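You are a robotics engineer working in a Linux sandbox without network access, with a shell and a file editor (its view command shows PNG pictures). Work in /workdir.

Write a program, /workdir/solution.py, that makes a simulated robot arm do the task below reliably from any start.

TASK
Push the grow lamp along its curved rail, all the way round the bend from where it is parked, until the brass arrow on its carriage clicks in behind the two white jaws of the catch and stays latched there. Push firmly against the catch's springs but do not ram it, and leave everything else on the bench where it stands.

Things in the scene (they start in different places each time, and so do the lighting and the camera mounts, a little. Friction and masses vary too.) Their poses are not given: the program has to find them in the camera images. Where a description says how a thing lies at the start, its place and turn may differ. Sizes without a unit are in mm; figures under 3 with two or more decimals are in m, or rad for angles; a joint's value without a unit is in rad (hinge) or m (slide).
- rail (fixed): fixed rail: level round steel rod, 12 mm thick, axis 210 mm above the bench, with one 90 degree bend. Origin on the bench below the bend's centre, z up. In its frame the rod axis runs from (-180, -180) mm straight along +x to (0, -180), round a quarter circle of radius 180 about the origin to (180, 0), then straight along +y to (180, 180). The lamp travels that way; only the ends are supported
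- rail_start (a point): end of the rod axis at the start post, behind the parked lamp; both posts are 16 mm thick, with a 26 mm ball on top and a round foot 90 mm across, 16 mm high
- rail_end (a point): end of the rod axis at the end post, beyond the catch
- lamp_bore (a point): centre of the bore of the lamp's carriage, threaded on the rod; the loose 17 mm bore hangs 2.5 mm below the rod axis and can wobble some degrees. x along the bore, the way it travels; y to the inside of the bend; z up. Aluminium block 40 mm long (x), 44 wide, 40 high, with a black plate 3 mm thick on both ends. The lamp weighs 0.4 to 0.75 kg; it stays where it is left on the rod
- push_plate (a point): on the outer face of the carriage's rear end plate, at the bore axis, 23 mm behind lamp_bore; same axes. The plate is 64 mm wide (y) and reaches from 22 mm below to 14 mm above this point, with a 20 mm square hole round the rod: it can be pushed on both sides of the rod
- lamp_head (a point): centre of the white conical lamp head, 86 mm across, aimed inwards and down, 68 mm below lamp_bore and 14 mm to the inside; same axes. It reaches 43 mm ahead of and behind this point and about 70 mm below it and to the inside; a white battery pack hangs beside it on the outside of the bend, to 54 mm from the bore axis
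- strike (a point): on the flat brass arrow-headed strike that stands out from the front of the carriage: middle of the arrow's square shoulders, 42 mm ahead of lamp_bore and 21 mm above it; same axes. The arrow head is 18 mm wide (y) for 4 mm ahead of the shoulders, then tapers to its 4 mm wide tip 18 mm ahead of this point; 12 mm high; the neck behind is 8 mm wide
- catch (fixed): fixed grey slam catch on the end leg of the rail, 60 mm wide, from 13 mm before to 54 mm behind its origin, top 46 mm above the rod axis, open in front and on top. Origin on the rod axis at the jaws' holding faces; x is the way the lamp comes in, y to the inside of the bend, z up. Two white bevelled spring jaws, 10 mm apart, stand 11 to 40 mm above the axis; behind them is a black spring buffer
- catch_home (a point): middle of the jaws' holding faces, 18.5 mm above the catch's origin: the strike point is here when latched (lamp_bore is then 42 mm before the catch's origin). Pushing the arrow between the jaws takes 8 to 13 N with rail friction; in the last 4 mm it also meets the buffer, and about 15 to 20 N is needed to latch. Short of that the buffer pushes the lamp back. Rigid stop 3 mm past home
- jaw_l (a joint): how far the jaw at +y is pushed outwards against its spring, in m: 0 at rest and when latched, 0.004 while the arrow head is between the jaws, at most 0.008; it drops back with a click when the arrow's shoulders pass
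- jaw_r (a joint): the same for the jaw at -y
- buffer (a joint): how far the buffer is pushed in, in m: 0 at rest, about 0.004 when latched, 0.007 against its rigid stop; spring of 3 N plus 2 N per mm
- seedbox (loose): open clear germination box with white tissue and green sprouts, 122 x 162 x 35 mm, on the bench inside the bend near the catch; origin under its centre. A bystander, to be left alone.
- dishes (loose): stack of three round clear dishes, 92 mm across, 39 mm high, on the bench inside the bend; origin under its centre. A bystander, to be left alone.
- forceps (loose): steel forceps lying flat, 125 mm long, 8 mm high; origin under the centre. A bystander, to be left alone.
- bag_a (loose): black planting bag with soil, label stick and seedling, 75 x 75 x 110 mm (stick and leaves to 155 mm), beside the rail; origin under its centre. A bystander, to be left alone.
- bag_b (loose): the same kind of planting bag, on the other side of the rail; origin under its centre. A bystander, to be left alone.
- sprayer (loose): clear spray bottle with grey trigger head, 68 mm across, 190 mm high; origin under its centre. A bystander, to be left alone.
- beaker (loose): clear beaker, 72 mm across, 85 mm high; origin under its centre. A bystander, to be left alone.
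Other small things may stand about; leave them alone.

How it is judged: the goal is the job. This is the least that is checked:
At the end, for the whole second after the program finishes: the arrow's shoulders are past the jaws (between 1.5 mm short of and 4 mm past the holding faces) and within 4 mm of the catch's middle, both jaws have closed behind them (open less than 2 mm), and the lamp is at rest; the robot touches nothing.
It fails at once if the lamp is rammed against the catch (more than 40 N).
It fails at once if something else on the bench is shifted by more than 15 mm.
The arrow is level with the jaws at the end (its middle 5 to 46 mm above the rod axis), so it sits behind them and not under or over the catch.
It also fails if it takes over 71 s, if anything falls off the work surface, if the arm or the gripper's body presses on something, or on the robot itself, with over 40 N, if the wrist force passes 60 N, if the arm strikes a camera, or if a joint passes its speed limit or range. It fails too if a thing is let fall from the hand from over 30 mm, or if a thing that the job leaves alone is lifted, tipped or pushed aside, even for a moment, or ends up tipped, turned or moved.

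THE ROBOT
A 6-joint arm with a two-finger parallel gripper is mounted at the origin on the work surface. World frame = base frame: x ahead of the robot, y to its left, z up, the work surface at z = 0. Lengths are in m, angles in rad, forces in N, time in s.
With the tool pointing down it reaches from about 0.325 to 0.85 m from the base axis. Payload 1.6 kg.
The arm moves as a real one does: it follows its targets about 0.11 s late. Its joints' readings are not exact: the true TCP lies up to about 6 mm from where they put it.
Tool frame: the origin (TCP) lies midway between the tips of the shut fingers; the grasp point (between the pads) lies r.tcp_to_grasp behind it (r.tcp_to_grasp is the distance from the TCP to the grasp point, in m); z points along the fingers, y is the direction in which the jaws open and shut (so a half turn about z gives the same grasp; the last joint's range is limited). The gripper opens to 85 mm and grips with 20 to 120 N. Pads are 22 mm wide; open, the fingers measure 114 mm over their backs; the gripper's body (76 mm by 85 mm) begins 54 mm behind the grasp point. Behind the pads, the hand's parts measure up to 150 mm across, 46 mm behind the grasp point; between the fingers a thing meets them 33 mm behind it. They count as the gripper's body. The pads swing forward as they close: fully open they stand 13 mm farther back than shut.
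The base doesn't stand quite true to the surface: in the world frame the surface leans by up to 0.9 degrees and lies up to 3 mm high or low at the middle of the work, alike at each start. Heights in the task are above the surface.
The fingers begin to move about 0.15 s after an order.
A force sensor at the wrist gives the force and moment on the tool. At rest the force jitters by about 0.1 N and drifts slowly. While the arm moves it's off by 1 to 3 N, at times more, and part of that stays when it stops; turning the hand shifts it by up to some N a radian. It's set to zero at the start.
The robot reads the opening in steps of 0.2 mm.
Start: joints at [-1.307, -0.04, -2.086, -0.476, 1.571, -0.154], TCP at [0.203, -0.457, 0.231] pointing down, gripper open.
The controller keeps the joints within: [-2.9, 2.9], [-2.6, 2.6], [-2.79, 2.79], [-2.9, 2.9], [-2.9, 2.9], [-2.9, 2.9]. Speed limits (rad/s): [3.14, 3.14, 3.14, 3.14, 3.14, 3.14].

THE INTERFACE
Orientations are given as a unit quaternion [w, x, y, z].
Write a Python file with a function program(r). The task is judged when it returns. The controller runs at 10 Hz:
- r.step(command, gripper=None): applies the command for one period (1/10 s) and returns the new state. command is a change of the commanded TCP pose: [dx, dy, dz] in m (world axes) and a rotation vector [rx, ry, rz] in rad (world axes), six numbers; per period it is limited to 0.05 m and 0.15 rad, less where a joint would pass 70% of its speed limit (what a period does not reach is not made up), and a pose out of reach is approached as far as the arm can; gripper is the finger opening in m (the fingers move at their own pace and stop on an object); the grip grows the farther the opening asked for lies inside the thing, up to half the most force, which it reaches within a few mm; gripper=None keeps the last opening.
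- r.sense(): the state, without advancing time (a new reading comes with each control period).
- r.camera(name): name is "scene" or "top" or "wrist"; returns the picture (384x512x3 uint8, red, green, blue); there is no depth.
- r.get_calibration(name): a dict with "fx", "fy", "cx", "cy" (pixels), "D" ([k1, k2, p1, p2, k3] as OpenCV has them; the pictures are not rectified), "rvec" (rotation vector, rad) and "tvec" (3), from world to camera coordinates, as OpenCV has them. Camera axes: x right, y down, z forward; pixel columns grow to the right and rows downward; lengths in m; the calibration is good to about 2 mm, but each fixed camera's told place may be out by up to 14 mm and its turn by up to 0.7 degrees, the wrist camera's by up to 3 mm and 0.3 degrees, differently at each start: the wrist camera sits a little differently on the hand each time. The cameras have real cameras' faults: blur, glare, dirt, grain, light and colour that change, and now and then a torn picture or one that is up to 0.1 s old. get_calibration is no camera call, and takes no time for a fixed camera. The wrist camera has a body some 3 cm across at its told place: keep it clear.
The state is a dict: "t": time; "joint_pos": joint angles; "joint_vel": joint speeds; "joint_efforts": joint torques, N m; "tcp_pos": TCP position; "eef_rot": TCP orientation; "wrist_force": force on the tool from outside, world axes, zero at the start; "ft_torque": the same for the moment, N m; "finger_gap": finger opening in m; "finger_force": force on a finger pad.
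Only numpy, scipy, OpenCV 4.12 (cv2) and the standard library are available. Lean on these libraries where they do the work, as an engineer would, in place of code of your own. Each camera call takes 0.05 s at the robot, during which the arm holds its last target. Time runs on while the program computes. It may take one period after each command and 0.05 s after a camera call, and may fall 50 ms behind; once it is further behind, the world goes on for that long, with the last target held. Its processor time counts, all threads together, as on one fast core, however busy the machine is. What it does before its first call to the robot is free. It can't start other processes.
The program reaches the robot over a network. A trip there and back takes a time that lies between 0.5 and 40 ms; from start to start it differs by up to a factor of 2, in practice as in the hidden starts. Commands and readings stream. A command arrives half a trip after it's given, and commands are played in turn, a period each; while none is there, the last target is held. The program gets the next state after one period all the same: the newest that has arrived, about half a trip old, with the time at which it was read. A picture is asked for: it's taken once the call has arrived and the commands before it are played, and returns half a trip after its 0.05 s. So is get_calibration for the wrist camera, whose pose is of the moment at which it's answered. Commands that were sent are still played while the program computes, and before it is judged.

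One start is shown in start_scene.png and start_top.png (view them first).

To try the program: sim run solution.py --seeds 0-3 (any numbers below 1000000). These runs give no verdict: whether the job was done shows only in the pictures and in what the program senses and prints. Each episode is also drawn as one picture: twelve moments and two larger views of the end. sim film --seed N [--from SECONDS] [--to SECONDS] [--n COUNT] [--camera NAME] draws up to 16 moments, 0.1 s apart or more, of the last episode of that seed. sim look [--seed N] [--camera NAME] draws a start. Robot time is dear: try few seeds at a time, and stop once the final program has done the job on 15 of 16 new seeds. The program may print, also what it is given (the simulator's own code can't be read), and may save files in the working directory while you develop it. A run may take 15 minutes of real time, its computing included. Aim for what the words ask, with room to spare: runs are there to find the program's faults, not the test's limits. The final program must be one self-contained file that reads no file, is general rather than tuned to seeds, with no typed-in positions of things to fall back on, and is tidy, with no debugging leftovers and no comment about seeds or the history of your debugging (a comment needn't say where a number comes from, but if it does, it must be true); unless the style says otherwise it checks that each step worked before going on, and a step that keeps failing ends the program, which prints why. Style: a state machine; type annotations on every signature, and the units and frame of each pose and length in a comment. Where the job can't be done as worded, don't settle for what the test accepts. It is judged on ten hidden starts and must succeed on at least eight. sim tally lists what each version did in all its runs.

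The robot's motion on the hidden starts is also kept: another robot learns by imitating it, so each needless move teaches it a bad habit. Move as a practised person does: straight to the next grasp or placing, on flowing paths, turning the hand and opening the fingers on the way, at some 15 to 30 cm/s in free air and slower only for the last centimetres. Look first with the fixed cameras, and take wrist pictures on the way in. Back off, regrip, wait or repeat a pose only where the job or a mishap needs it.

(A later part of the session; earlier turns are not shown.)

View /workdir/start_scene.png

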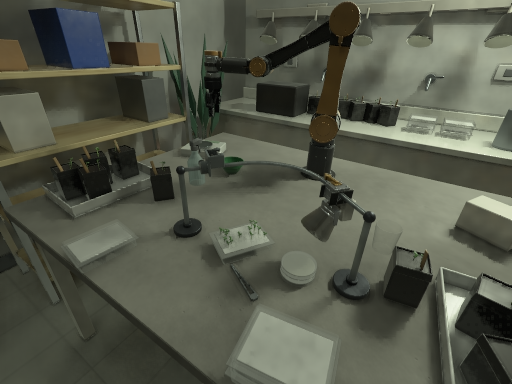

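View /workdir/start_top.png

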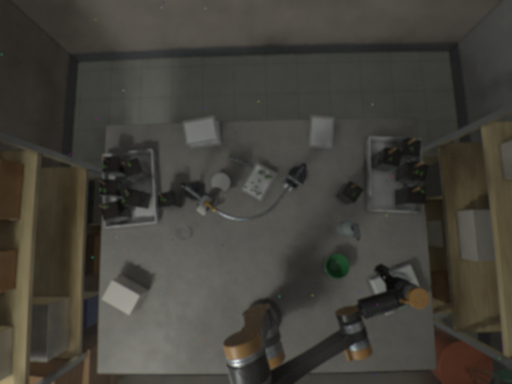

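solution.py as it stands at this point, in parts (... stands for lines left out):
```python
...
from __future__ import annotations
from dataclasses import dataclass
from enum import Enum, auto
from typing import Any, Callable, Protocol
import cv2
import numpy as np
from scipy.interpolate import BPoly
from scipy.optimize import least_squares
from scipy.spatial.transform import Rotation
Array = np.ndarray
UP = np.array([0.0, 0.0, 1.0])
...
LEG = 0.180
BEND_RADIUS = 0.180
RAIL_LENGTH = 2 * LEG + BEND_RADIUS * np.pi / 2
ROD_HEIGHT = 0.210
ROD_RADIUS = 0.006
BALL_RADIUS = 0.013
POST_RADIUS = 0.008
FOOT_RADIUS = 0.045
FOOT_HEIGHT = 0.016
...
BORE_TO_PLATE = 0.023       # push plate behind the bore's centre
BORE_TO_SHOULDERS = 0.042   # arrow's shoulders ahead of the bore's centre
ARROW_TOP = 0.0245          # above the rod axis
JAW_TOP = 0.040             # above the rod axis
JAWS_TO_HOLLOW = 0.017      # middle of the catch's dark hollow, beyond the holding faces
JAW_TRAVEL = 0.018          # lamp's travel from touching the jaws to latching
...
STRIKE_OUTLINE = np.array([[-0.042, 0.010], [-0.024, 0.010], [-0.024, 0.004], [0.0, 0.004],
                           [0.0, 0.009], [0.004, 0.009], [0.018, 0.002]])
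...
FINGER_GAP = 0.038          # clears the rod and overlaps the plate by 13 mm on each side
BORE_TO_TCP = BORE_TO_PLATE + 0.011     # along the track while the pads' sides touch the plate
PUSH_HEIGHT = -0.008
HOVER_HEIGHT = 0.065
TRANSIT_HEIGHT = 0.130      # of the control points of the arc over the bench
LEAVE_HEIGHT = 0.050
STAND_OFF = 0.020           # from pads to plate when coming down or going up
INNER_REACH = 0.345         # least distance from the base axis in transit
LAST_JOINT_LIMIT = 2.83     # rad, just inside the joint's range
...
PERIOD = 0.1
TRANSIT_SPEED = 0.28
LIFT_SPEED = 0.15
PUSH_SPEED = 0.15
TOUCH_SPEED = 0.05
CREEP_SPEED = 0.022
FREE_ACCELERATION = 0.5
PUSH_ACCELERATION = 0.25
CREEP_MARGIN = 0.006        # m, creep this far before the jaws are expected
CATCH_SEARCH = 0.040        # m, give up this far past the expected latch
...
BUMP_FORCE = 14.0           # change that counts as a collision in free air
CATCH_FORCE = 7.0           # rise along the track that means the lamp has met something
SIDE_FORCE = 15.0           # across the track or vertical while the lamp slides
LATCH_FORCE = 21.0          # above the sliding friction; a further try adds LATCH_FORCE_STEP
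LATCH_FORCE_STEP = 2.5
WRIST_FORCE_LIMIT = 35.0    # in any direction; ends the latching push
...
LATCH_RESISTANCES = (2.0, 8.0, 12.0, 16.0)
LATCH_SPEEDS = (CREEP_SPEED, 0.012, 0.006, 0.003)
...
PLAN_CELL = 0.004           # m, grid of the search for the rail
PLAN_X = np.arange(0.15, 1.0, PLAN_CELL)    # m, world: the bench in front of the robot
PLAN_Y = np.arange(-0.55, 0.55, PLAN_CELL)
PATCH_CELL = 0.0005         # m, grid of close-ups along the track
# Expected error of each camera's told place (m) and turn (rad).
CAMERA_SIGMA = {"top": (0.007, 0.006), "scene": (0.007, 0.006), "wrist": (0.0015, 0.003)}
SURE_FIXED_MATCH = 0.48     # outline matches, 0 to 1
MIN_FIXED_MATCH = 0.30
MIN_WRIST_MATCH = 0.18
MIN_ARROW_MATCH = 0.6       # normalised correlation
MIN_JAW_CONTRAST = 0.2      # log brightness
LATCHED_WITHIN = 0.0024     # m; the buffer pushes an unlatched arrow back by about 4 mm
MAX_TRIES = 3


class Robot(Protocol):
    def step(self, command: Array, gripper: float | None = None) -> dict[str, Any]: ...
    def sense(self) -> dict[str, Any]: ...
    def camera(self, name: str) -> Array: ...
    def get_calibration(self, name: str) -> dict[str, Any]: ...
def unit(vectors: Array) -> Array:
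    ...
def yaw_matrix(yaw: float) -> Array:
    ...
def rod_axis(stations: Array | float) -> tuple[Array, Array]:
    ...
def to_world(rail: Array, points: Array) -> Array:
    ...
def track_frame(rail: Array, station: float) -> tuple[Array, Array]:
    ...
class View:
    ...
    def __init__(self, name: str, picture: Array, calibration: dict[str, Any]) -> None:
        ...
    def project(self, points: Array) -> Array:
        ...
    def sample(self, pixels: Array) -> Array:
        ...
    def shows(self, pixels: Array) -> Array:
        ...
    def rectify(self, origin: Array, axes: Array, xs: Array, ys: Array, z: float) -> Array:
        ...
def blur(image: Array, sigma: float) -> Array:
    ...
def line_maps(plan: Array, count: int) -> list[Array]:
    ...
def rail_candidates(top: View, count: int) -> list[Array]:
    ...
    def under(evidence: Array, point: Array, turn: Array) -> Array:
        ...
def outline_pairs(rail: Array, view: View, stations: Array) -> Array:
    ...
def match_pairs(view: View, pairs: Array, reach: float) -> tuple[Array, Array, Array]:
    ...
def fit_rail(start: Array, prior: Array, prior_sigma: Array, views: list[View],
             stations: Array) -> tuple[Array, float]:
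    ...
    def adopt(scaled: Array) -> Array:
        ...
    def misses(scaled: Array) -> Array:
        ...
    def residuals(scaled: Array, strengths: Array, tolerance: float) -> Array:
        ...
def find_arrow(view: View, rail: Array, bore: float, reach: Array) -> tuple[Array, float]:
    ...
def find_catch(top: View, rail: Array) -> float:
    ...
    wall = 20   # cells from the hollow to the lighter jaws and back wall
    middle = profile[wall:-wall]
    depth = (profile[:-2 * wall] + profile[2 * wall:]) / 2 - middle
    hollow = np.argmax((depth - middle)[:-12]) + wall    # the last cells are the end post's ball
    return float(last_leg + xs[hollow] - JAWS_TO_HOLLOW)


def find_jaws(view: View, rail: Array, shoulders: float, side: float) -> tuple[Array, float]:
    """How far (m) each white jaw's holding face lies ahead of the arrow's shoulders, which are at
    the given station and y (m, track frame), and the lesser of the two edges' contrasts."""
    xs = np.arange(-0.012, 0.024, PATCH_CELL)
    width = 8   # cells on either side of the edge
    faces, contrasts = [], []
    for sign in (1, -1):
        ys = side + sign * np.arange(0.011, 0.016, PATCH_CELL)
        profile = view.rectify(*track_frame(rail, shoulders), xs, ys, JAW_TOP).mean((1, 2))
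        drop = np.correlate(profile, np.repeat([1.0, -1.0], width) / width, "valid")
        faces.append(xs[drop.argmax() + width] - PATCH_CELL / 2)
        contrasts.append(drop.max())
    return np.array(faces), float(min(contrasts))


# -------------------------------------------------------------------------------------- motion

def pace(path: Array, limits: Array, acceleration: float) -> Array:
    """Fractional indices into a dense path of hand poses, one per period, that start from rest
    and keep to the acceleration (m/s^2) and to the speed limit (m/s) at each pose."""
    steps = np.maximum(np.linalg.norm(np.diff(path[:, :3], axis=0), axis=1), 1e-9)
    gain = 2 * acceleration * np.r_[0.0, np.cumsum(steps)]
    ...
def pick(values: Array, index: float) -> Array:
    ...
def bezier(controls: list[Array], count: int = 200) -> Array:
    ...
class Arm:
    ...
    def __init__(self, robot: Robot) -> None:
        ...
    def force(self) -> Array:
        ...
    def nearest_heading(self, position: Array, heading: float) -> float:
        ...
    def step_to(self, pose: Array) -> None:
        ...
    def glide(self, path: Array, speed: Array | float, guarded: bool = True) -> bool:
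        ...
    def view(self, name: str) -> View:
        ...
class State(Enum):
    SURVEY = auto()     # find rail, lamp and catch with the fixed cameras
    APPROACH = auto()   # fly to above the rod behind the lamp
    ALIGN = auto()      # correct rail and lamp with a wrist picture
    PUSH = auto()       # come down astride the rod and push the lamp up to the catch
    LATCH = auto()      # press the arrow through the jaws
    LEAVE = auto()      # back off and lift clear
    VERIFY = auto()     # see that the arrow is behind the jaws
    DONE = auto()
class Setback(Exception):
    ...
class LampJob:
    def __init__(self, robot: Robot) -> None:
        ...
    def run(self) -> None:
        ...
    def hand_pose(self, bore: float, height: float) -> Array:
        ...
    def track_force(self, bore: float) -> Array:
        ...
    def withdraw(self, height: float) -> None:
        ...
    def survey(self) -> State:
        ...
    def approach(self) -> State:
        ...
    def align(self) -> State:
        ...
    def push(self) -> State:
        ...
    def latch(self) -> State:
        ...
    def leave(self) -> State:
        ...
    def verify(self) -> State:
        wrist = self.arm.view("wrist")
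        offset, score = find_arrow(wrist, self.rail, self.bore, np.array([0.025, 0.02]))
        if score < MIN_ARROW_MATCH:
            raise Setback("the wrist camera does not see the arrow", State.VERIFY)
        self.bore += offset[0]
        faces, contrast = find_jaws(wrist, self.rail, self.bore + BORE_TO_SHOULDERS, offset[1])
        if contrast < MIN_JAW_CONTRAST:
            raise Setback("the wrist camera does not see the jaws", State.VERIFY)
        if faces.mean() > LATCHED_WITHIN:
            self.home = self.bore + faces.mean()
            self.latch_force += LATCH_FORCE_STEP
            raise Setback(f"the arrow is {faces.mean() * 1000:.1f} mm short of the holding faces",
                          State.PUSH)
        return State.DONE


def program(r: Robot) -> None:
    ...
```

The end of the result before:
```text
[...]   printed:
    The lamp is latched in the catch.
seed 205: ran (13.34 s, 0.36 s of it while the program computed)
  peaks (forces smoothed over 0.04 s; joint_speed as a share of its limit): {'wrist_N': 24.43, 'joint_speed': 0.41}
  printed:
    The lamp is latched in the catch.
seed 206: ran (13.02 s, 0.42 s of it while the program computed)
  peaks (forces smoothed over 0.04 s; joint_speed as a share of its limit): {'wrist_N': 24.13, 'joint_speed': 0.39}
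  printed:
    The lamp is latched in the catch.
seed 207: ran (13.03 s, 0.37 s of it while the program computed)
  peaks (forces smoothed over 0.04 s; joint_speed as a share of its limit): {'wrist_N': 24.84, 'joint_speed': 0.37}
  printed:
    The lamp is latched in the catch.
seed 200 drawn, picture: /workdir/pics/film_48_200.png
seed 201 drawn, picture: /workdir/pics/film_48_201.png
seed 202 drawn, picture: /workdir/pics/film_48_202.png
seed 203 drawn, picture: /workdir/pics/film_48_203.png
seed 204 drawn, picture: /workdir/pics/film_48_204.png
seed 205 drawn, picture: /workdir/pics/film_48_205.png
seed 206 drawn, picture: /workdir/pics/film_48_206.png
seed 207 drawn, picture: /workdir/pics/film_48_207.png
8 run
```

```bash
cd /workdir; sim run solution.py --seeds 208-215 | grep -v drawn; python3 - <<'E'
import cv2,glob,numpy as np
F=[cv2.imread(sorted(glob.glob('pics/film_*_%d.png'%s))[-1]) for s in range(200,216)]
m=lambda I,c:np.vstack([np.hstack(I[i:i+c]) for i in range(0,len(I),c)])
cv2.imwrite('pics/a.png',m([cv2.resize(f[675:1035,190:400],None,fx=1.2,fy=1.2) for f in F],8))
cv2.imwrite('pics/b.png',m([cv2.resize(np.hstack([f[70:210,60:290],f[520:660,960:1190]]),None,fx=1.1,fy=1.1) for f in F],4))
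E
sim tally
```

View /workdir/pics/a.png

View /workdir/pics/b.png

```text
seed 208: ran (13.29 s, 0.42 s of it while the program computed)
  peaks (forces smoothed over 0.04 s; joint_speed as a share of its limit): {'wrist_N': 25.63, 'joint_speed': 0.39}
  printed:
    The lamp is latched in the catch.
seed 209: ran (14.68 s, 1.0 s of it while the program computed)
  peaks (forces smoothed over 0.04 s; joint_speed as a share of its limit): {'wrist_N': 24.63, 'joint_speed': 0.39}
  printed:
    The lamp is latched in the catch.
seed 210: ran (13.2 s, 0.41 s of it while the program computed)
  peaks (forces smoothed over 0.04 s; joint_speed as a share of its limit): {'wrist_N': 26.72, 'joint_speed': 0.36}
  printed:
    The lamp is latched in the catch.
seed 211: ran (21.54 s, 0.38 s of it while the program computed)
  peaks (forces smoothed over 0.04 s; joint_speed as a share of its limit): {'wrist_N': 31.97, 'joint_speed': 0.38}
  printed:
    VERIFY failed: the arrow is 5.8 mm short of the holding faces
    VERIFY failed: the arrow is 6.0 mm short of the holding faces
    VERIFY failed: the arrow is 6.0 mm short of the holding faces
    Giving up: the lamp is not known to be latched.
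seed 212: ran (13.16 s, 0.37 s of it while the program computed)
  peaks (forces smoothed over 0.04 s; joint_speed as a share of its limit): {'wrist_N': 26.65, 'joint_speed': 0.38}
  printed:
    The lamp is latched in the catch.
seed 213: ran (13.55 s, 0.38 s of it while the program computed)
  peaks (forces smoothed over 0.04 s; joint_speed as a share of its limit): {'wrist_N': 25.64, 'joint_speed': 0.37}
  printed:
    The lamp is latched in the catch.
seed 214: ran (20.33 s, 0.41 s of it while the program computed)
  peaks (forces smoothed over 0.04 s; joint_speed as a share of its limit): {'wrist_N': 30.63, 'joint_speed': 0.41}
  printed:
    VERIFY failed: the arrow is 7.0 mm short of the holding faces
    VERIFY failed: the arrow is 7.5 mm short of the holding faces
    VERIFY failed: the arrow is 7.0 mm short of the holding faces
    Giving up: the lamp is not known to be latched.
seed 215: ran (13.22 s, 0.92 s of it while the program computed)
  peaks (forces smoothed over 0.04 s; joint_speed as a share of its limit): {'wrist_N': 27.89, 'joint_speed': 0.43}
  printed:
    The lamp is latched in the catch.
8 run
version 1, dev/cap.py: 8 runs, on seeds 0-7; peak wrist force 0 N, highest fall 0 mm, largest shift of a thing to be left alone 0 mm
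version 2, dev/ex.py: 2 runs, on seeds 0-1; peak wrist force 49 N, highest fall 0 mm, largest shift of a thing to be left alone 0 mm
version 3, dev/logged.py: 4 runs, on seeds 0-3; peak wrist force 26 N, highest fall 0 mm, largest shift of a thing to be left alone 0 mm
version 4, dev/cap.py: 24 runs, on seeds 100-123; peak wrist force 0 N, highest fall 0 mm, largest shift of a thing to be left alone 0 mm
version 5, dev/weak.py: 2 runs, on seeds 2-3; peak wrist force 30 N, highest fall 0 mm, largest shift of a thing to be left alone 0 mm
version 6, solution.py as it stands: 16 runs, on seeds 200-215; peak wrist force 32 N, highest fall 0 mm, largest shift of a thing to be left alone 0 mm
```

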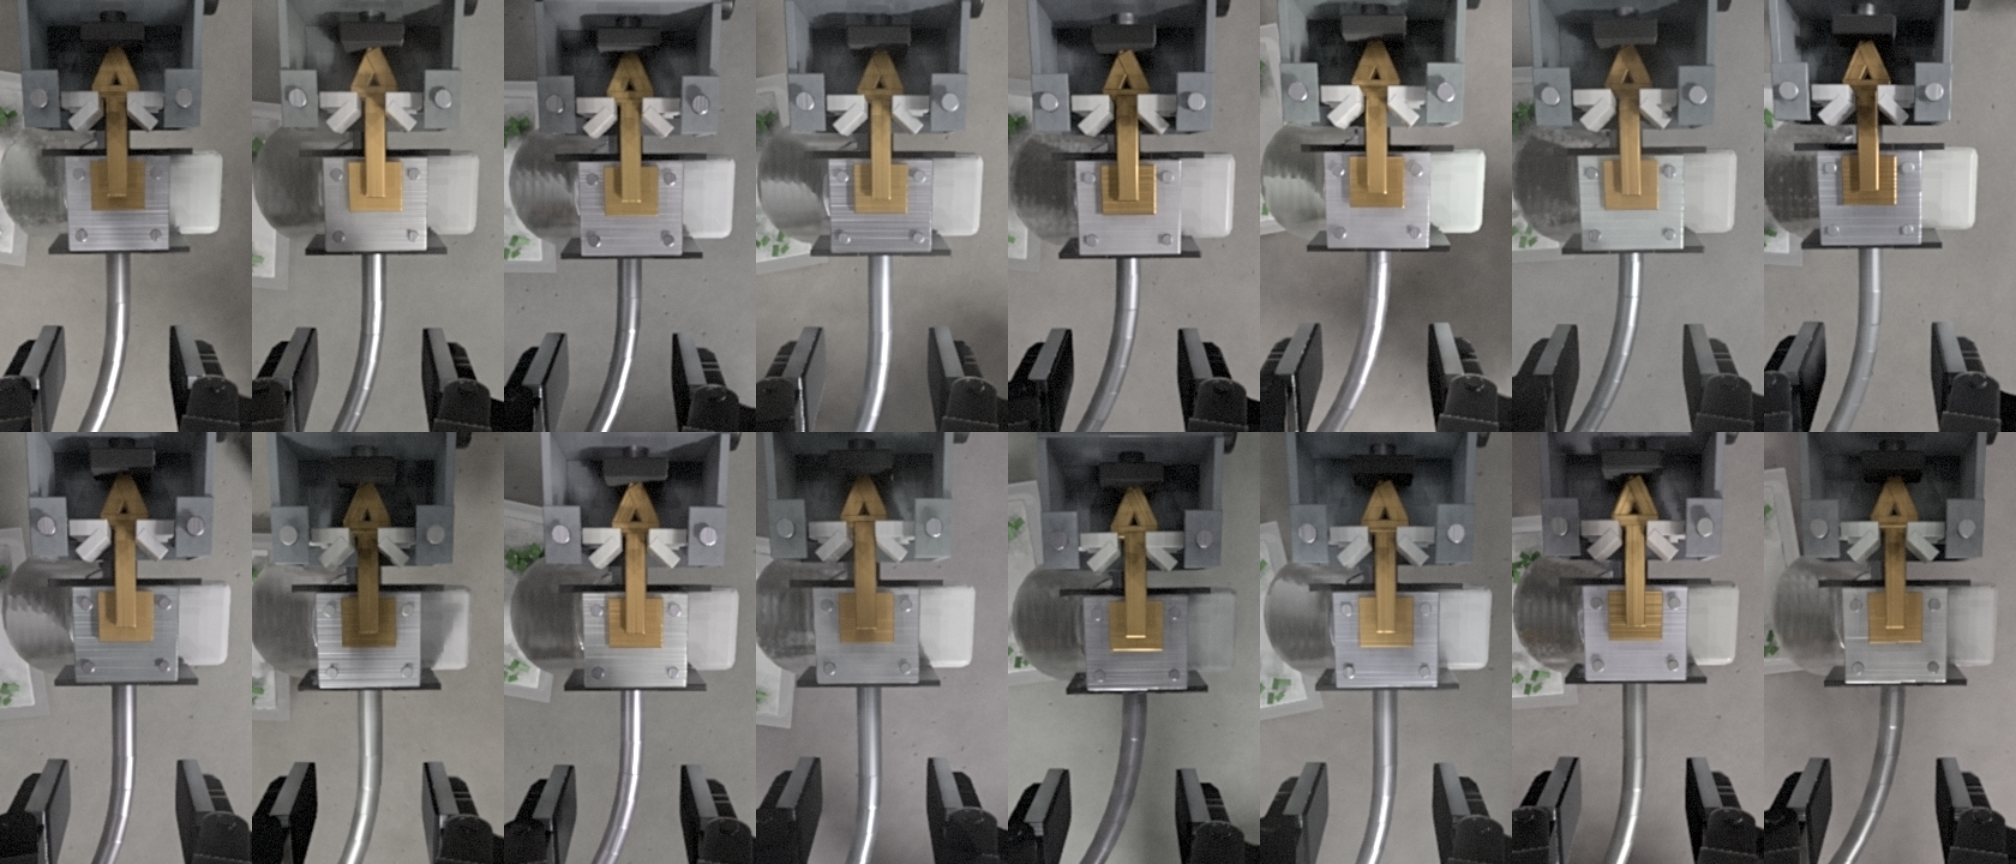

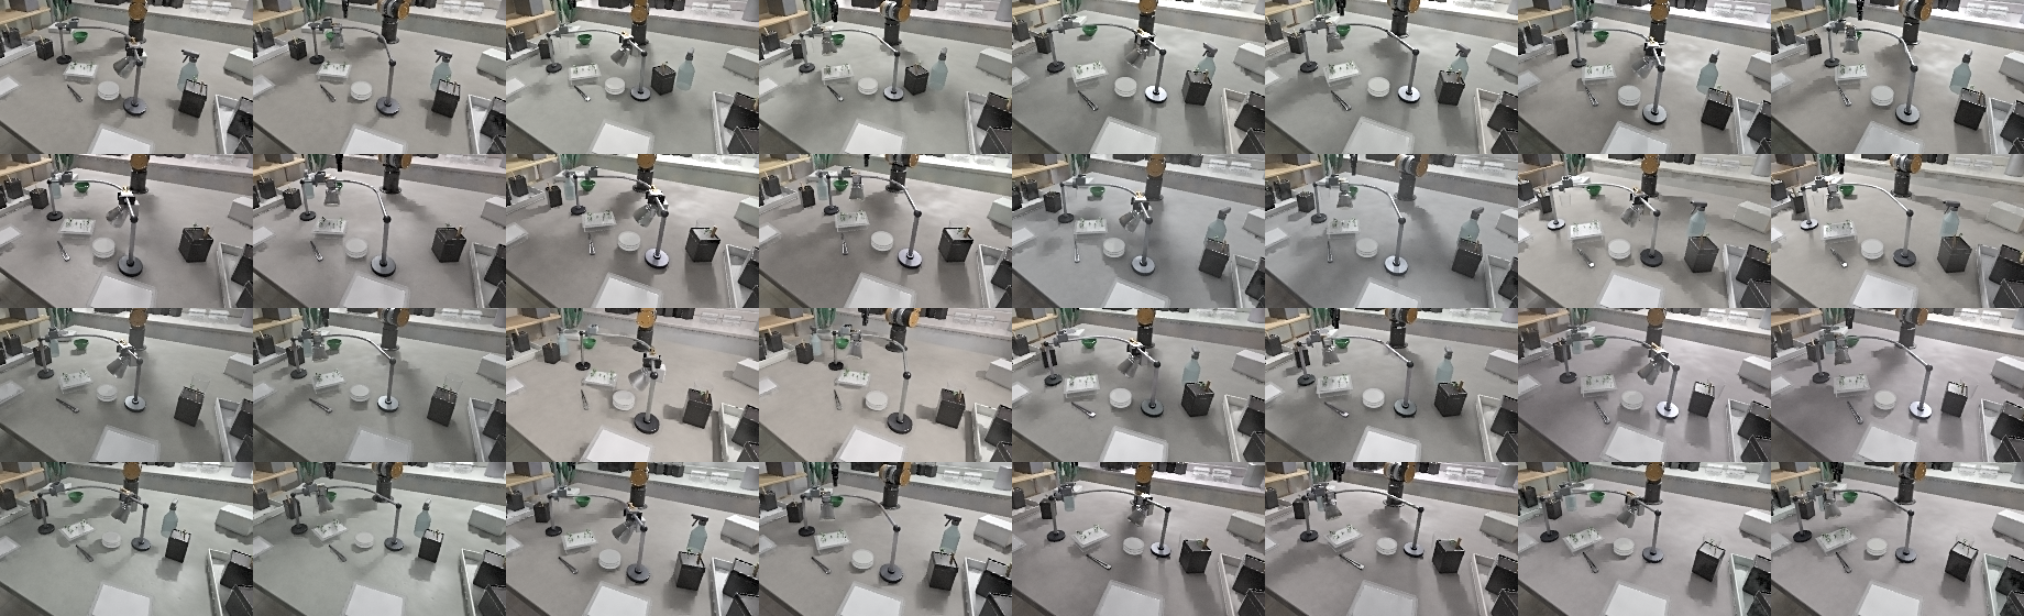

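```bash
cd /workdir; (cat solution.py; echo "MAX_TRIES=1"; cat dev/log.py) > dev/once.py; sim run dev/once.py --seeds 211 | grep -v drawn;  sim run dev/once.py --seeds 214 | grep -v drawn
cat > dev/t5.py <<'E'
import pickle,glob,sys
sys.path.insert(0,'/workdir')
from solution import *
np.set_printoptions(suppress=True,linewidth=220,precision=1)
ims=[]
for fn in sorted(glob.glob('data/run_*.pkl')):
    L=pickle.load(open(fn,'rb'));cams=[(e,L[i+1]) for i,e in enumerate(L) if e[0]=='cam']
    class Fake:
        def sense(s): return cams[0][0][3]
        def camera(s,n): s.c=s.q.pop(0); return s.c[0][2]
        def get_calibration(s,n): return s.c[1][2]
    f=Fake();f.q=list(cams);J=LampJob(f);J.survey();J.align()
    for c in cams[3:]:
        w=View('wrist',c[0][2],c[1][2]);o,sc=find_arrow(w,J.rail,J.home,np.array([.025,.02]));sh=J.home+o[0]+.042
        fa,co=find_jaws(w,J.rail,sh,o[1]);print(fn,o*1e3,'%.2f'%sc,fa*1e3,'%.2f'%co)
        im=(np.exp(w.rectify(*track_frame(J.rail,sh),np.arange(-.03,.03,.0002),o[1]+np.arange(-.035,.035,.0002),JAW_TOP))-15).clip(0,255).astype(np.uint8)[...,::-1].copy()
        im[150,::4]=(0,0,255)
        for y in (-16,-11,11,16): im[::4,175+5*y]=(0,0,255)
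        ims.append(im)
while len(ims)%4: ims.append(ims[0]*0)
cv2.imwrite('pics/a.png',np.vstack([np.hstack(ims[i:i+4]) for i in range(0,len(ims),4)]))
E
python3 dev/t5.py
```

View /workdir/pics/a.png

```text
seed 211: ran (13.79 s, 0.4 s of it while the program computed)
  peaks (forces smoothed over 0.04 s; joint_speed as a share of its limit): {'wrist_N': 24.1, 'joint_speed': 0.38}
  printed:
    The lamp is latched in the catch.
    log 44a738ce
1 run
seed 214: ran (13.23 s, 0.36 s of it while the program computed)
  peaks (forces smoothed over 0.04 s; joint_speed as a share of its limit): {'wrist_N': 26.7, 'joint_speed': 0.4}
  printed:
    VERIFY failed: the arrow is 7.0 mm short of the holding faces
    Giving up: the lamp is not known to be latched.
    log 29927f2b
1 run
data/run_29927f2b.pkl [-1.5 -3.5] 0.97 [ 0.3 14.8] 0.42
data/run_44a738ce.pkl [1.5 0.5] 0.96 [0.8 0.8] 0.48
data/run_7cb49fd7.pkl [-5. -6.] 0.97 [0.3 0.3] 0.70
data/run_7f29ec33.pkl [-13.  -5.] 0.98 [10.3  9.8] 0.56
data/run_7f29ec33.pkl [-3.5 -5.5] 0.97 [ 0.8 -0.2] 0.65
data/run_cf709bee.pkl [ 0.5 -3.5] 0.95 [ 0.3 -0.2] 0.56
data/run_e2302e66.pkl [-13.   -4.5] 0.97 [9.8 9.8] 0.75
data/run_e2302e66.pkl [-3.5 -5. ] 0.95 [0.3 0.3] 0.70
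```

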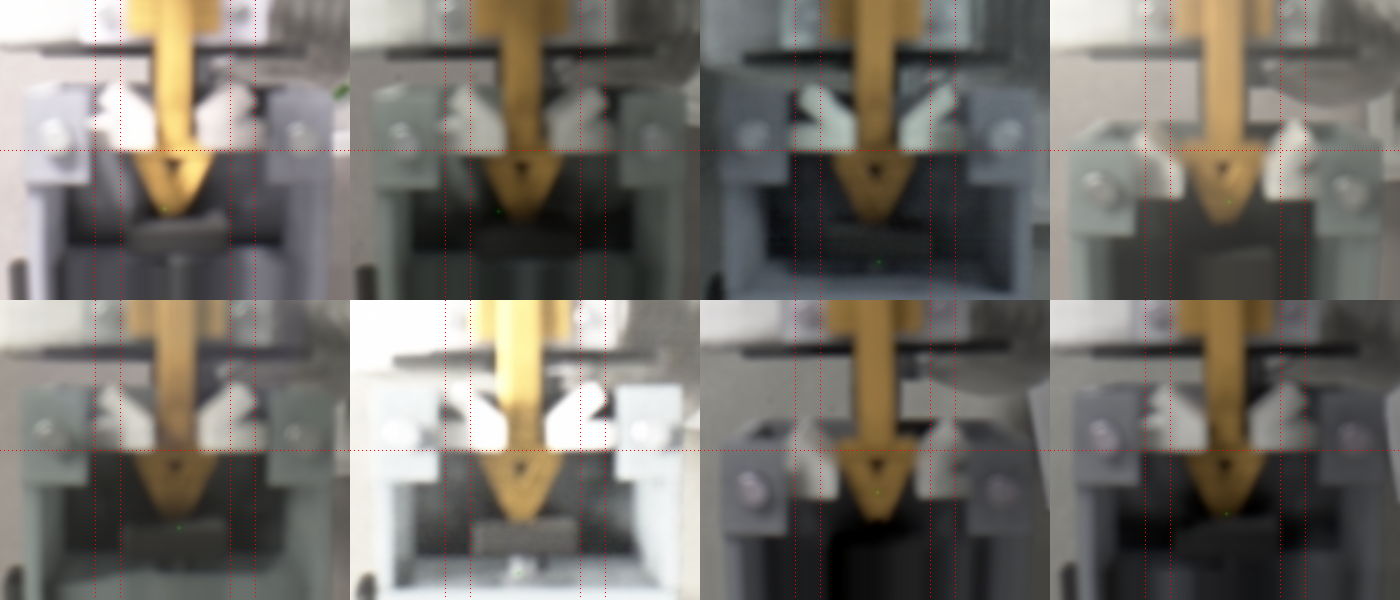

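```bash
cd /workdir; python3 - <<'E'
s=open('solution.py').read()
a=s.index("def find_jaws");b=s.index("# -------------------------------------------------------------------------------------- motion")
s=s[:a]+'''def find_jaws(view: View, rail: Array, shoulders: float, side: float) -> tuple[float, float]:
    """How far (m) the white jaws' holding faces lie ahead of the arrow's shoulders, which are at
    the given station and y (m, track frame), and that edge's contrast (0 to 1)."""
    xs = np.arange(-0.010, 0.022, PATCH_CELL)
    band = np.arange(0.008, 0.014, PATCH_CELL)
    patch = view.rectify(*track_frame(rail, shoulders), xs, side + np.r_[-band, band], JAW_TOP)
    profile = np.exp(patch[..., 2]).mean(1)     # in blue light the jaws are bright and brass is dark
    width = 8   # cells on either side of the edge
    drop = np.correlate(profile, np.repeat([1.0, -1.0], width) / width, "valid")
    return float(xs[drop.argmax() + width] - PATCH_CELL / 2), float(drop.max() / profile.max())


'''+s[b:]
s=s.replace("faces, contrast = find_jaws","short, contrast = find_jaws").replace("faces.mean()","short").replace("MIN_JAW_CONTRAST = 0.2      # log brightness","MIN_JAW_CONTRAST = 0.15     # share of the jaws' brightness")
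open('solution.py','w').write(s)
E
sed -i 's/fa\*1e3/round(fa*1e3,1)/' dev/t5.py; python3 dev/t5.py; sim run solution.py --seeds 300-307 | grep -v drawn
```

```text
data/run_29927f2b.pkl [-1.5 -3.5] 0.97 -0.2 0.45
data/run_44a738ce.pkl [1.5 0.5] 0.96 0.8 0.49
data/run_7cb49fd7.pkl [-5. -6.] 0.97 0.3 0.58
data/run_7f29ec33.pkl [-13.  -5.] 0.98 9.8 0.50
data/run_7f29ec33.pkl [-3.5 -5.5] 0.97 0.3 0.51
data/run_cf709bee.pkl [ 0.5 -3.5] 0.95 0.3 0.52
data/run_e2302e66.pkl [-13.   -4.5] 0.97 9.3 0.56
data/run_e2302e66.pkl [-3.5 -5. ] 0.95 0.3 0.52
seed 300: ran (13.28 s, 0.41 s of it while the program computed)
  peaks (forces smoothed over 0.04 s; joint_speed as a share of its limit): {'wrist_N': 26.46, 'joint_speed': 0.41}
  printed:
    The lamp is latched in the catch.
seed 301: ran (13.47 s, 0.41 s of it while the program computed)
  peaks (forces smoothed over 0.04 s; joint_speed as a share of its limit): {'wrist_N': 23.87, 'joint_speed': 0.36}
  printed:
    The lamp is latched in the catch.
seed 302: ran (13.05 s, 0.58 s of it while the program computed)
  peaks (forces smoothed over 0.04 s; joint_speed as a share of its limit): {'wrist_N': 27.53, 'joint_speed': 0.36}
  printed:
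    The lamp is latched in the catch.
seed 303: ran (13.48 s, 0.4 s of it while the program computed)
  peaks (forces smoothed over 0.04 s; joint_speed as a share of its limit): {'wrist_N': 25.78, 'joint_speed': 0.44}
  printed:
    The lamp is latched in the catch.
seed 304: ran (13.34 s, 0.38 s of it while the program computed)
  peaks (forces smoothed over 0.04 s; joint_speed as a share of its limit): {'wrist_N': 25.6, 'joint_speed': 0.41}
  printed:
    The lamp is latched in the catch.
seed 305: ran (13.32 s, 0.44 s of it while the program computed)
  peaks (forces smoothed over 0.04 s; joint_speed as a share of its limit): {'wrist_N': 28.43, 'joint_speed': 0.38}
  printed:
    The lamp is latched in the catch.
seed 306: ran (13.17 s, 0.38 s of it while the program computed)
  peaks (forces smoothed over 0.04 s; joint_speed as a share of its limit): {'wrist_N': 26.34, 'joint_speed': 0.38}
  printed:
    The lamp is latched in the catch.
seed 307: ran (13.46 s, 0.37 s of it while the program computed)
  peaks (forces smoothed over 0.04 s; joint_speed as a share of its limit): {'wrist_N': 26.74, 'joint_speed': 0.38}
  printed:
    The lamp is latched in the catch.
8 run
```

```bash
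cd /workdir; sim run solution.py --seeds 308-315 | grep -v drawn; python3 - <<'E'
import cv2,glob,numpy as np
F=[cv2.imread(sorted(glob.glob('pics/film_*_%d.png'%s))[-1]) for s in range(300,316)]
m=lambda I,c:np.vstack([np.hstack(I[i:i+c]) for i in range(0,len(I),c)])
cv2.imwrite('pics/a.png',m([cv2.resize(f[675:1035,190:400],None,fx=1.2,fy=1.2) for f in F],8))
E
sim tally | tail -3
```

View /workdir/pics/a.png

```text
seed 308: ran (13.25 s, 0.4 s of it while the program computed)
  peaks (forces smoothed over 0.04 s; joint_speed as a share of its limit): {'wrist_N': 24.11, 'joint_speed': 0.36}
  printed:
    The lamp is latched in the catch.
seed 309: ran (12.7 s, 0.41 s of it while the program computed)
  peaks (forces smoothed over 0.04 s; joint_speed as a share of its limit): {'wrist_N': 26.1, 'joint_speed': 0.39}
  printed:
    The lamp is latched in the catch.
seed 310: ran (13.16 s, 0.38 s of it while the program computed)
  peaks (forces smoothed over 0.04 s; joint_speed as a share of its limit): {'wrist_N': 25.75, 'joint_speed': 0.38}
  printed:
    The lamp is latched in the catch.
seed 311: ran (13.08 s, 0.4 s of it while the program computed)
  peaks (forces smoothed over 0.04 s; joint_speed as a share of its limit): {'wrist_N': 27.32, 'joint_speed': 0.42}
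  printed:
    The lamp is latched in the catch.
seed 312: ran (13.65 s, 0.39 s of it while the program computed)
  peaks (forces smoothed over 0.04 s; joint_speed as a share of its limit): {'wrist_N': 24.53, 'joint_speed': 0.39}
  printed:
    The lamp is latched in the catch.
seed 313: ran (13.85 s, 0.38 s of it while the program computed)
  peaks (forces smoothed over 0.04 s; joint_speed as a share of its limit): {'wrist_N': 26.52, 'joint_speed': 0.37}
  printed:
    The lamp is latched in the catch.
seed 314: ran (12.78 s, 0.38 s of it while the program computed)
  peaks (forces smoothed over 0.04 s; joint_speed as a share of its limit): {'wrist_N': 25.32, 'joint_speed': 0.39}
  printed:
    The lamp is latched in the catch.
seed 315: ran (13.44 s, 0.39 s of it while the program computed)
  peaks (forces smoothed over 0.04 s; joint_speed as a share of its limit): {'wrist_N': 28.18, 'joint_speed': 0.44}
  printed:
    The lamp is latched in the catch.
8 run
version 6, solution.py: 16 runs, on seeds 200-215; peak wrist force 32 N, highest fall 0 mm, largest shift of a thing to be left alone 0 mm
version 7, dev/once.py: 2 runs, on seeds 211,214; peak wrist force 27 N, highest fall 0 mm, largest shift of a thing to be left alone 0 mm
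version 8, solution.py as it stands: 16 runs, on seeds 300-315; peak wrist force 28 N, highest fall 0 mm, largest shift of a thing to be left alone 0 mm
```

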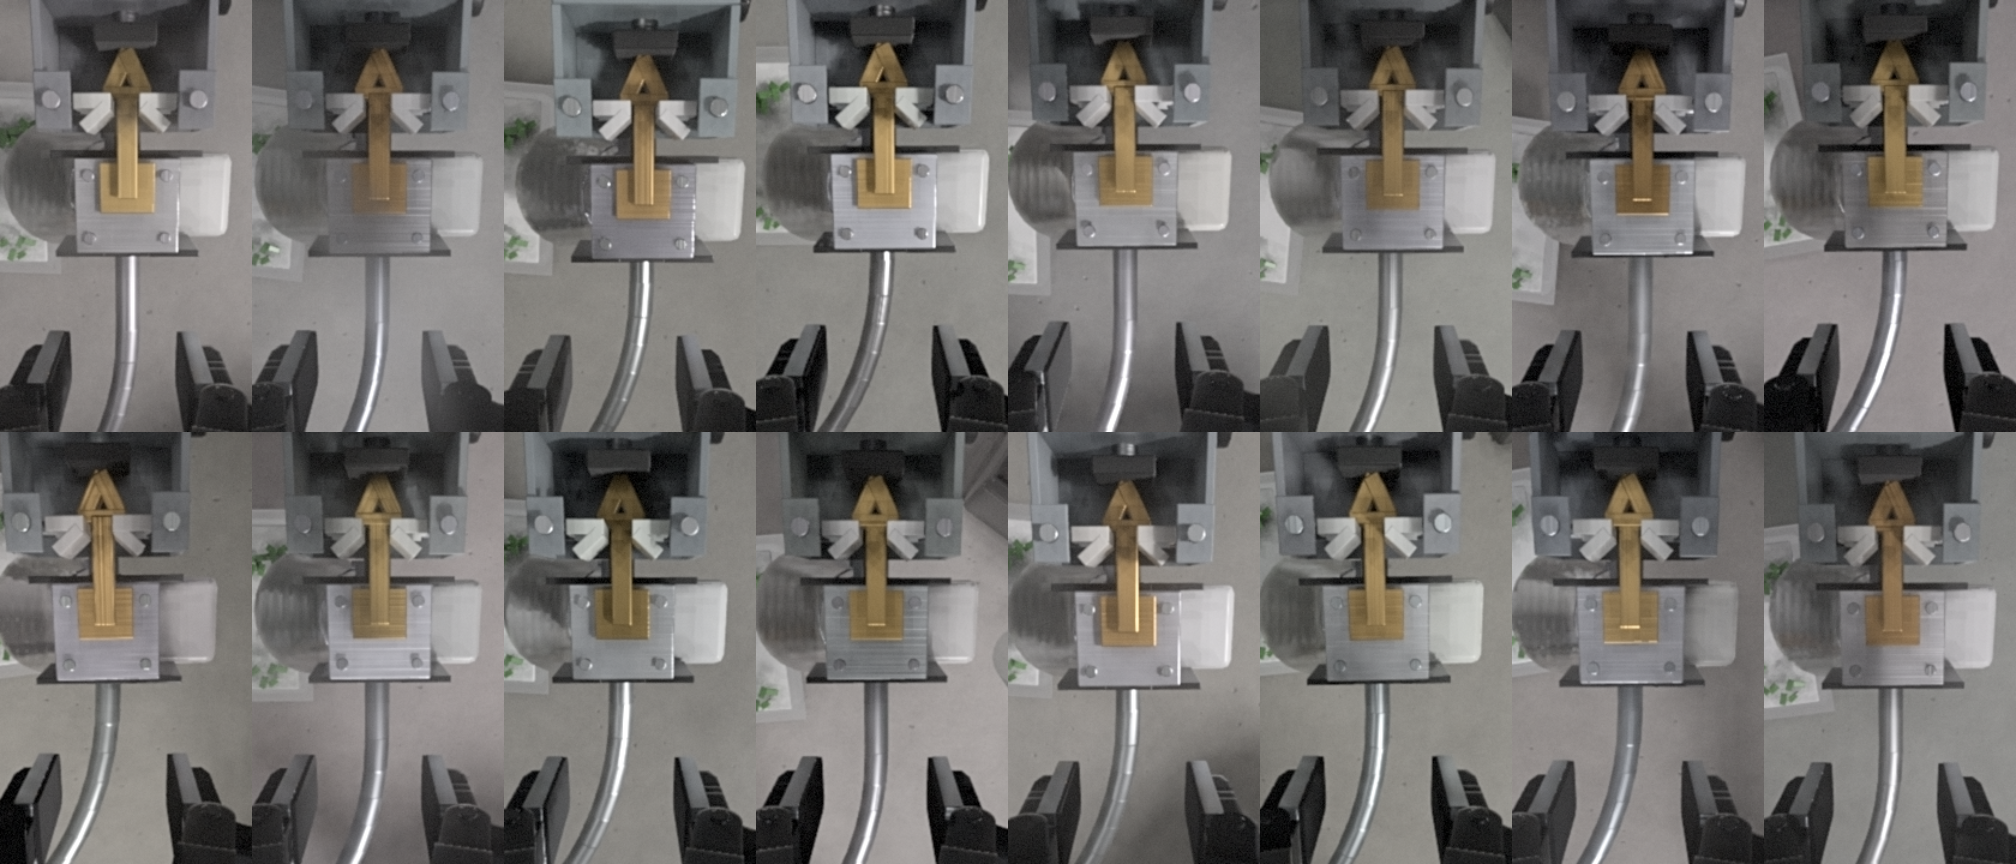

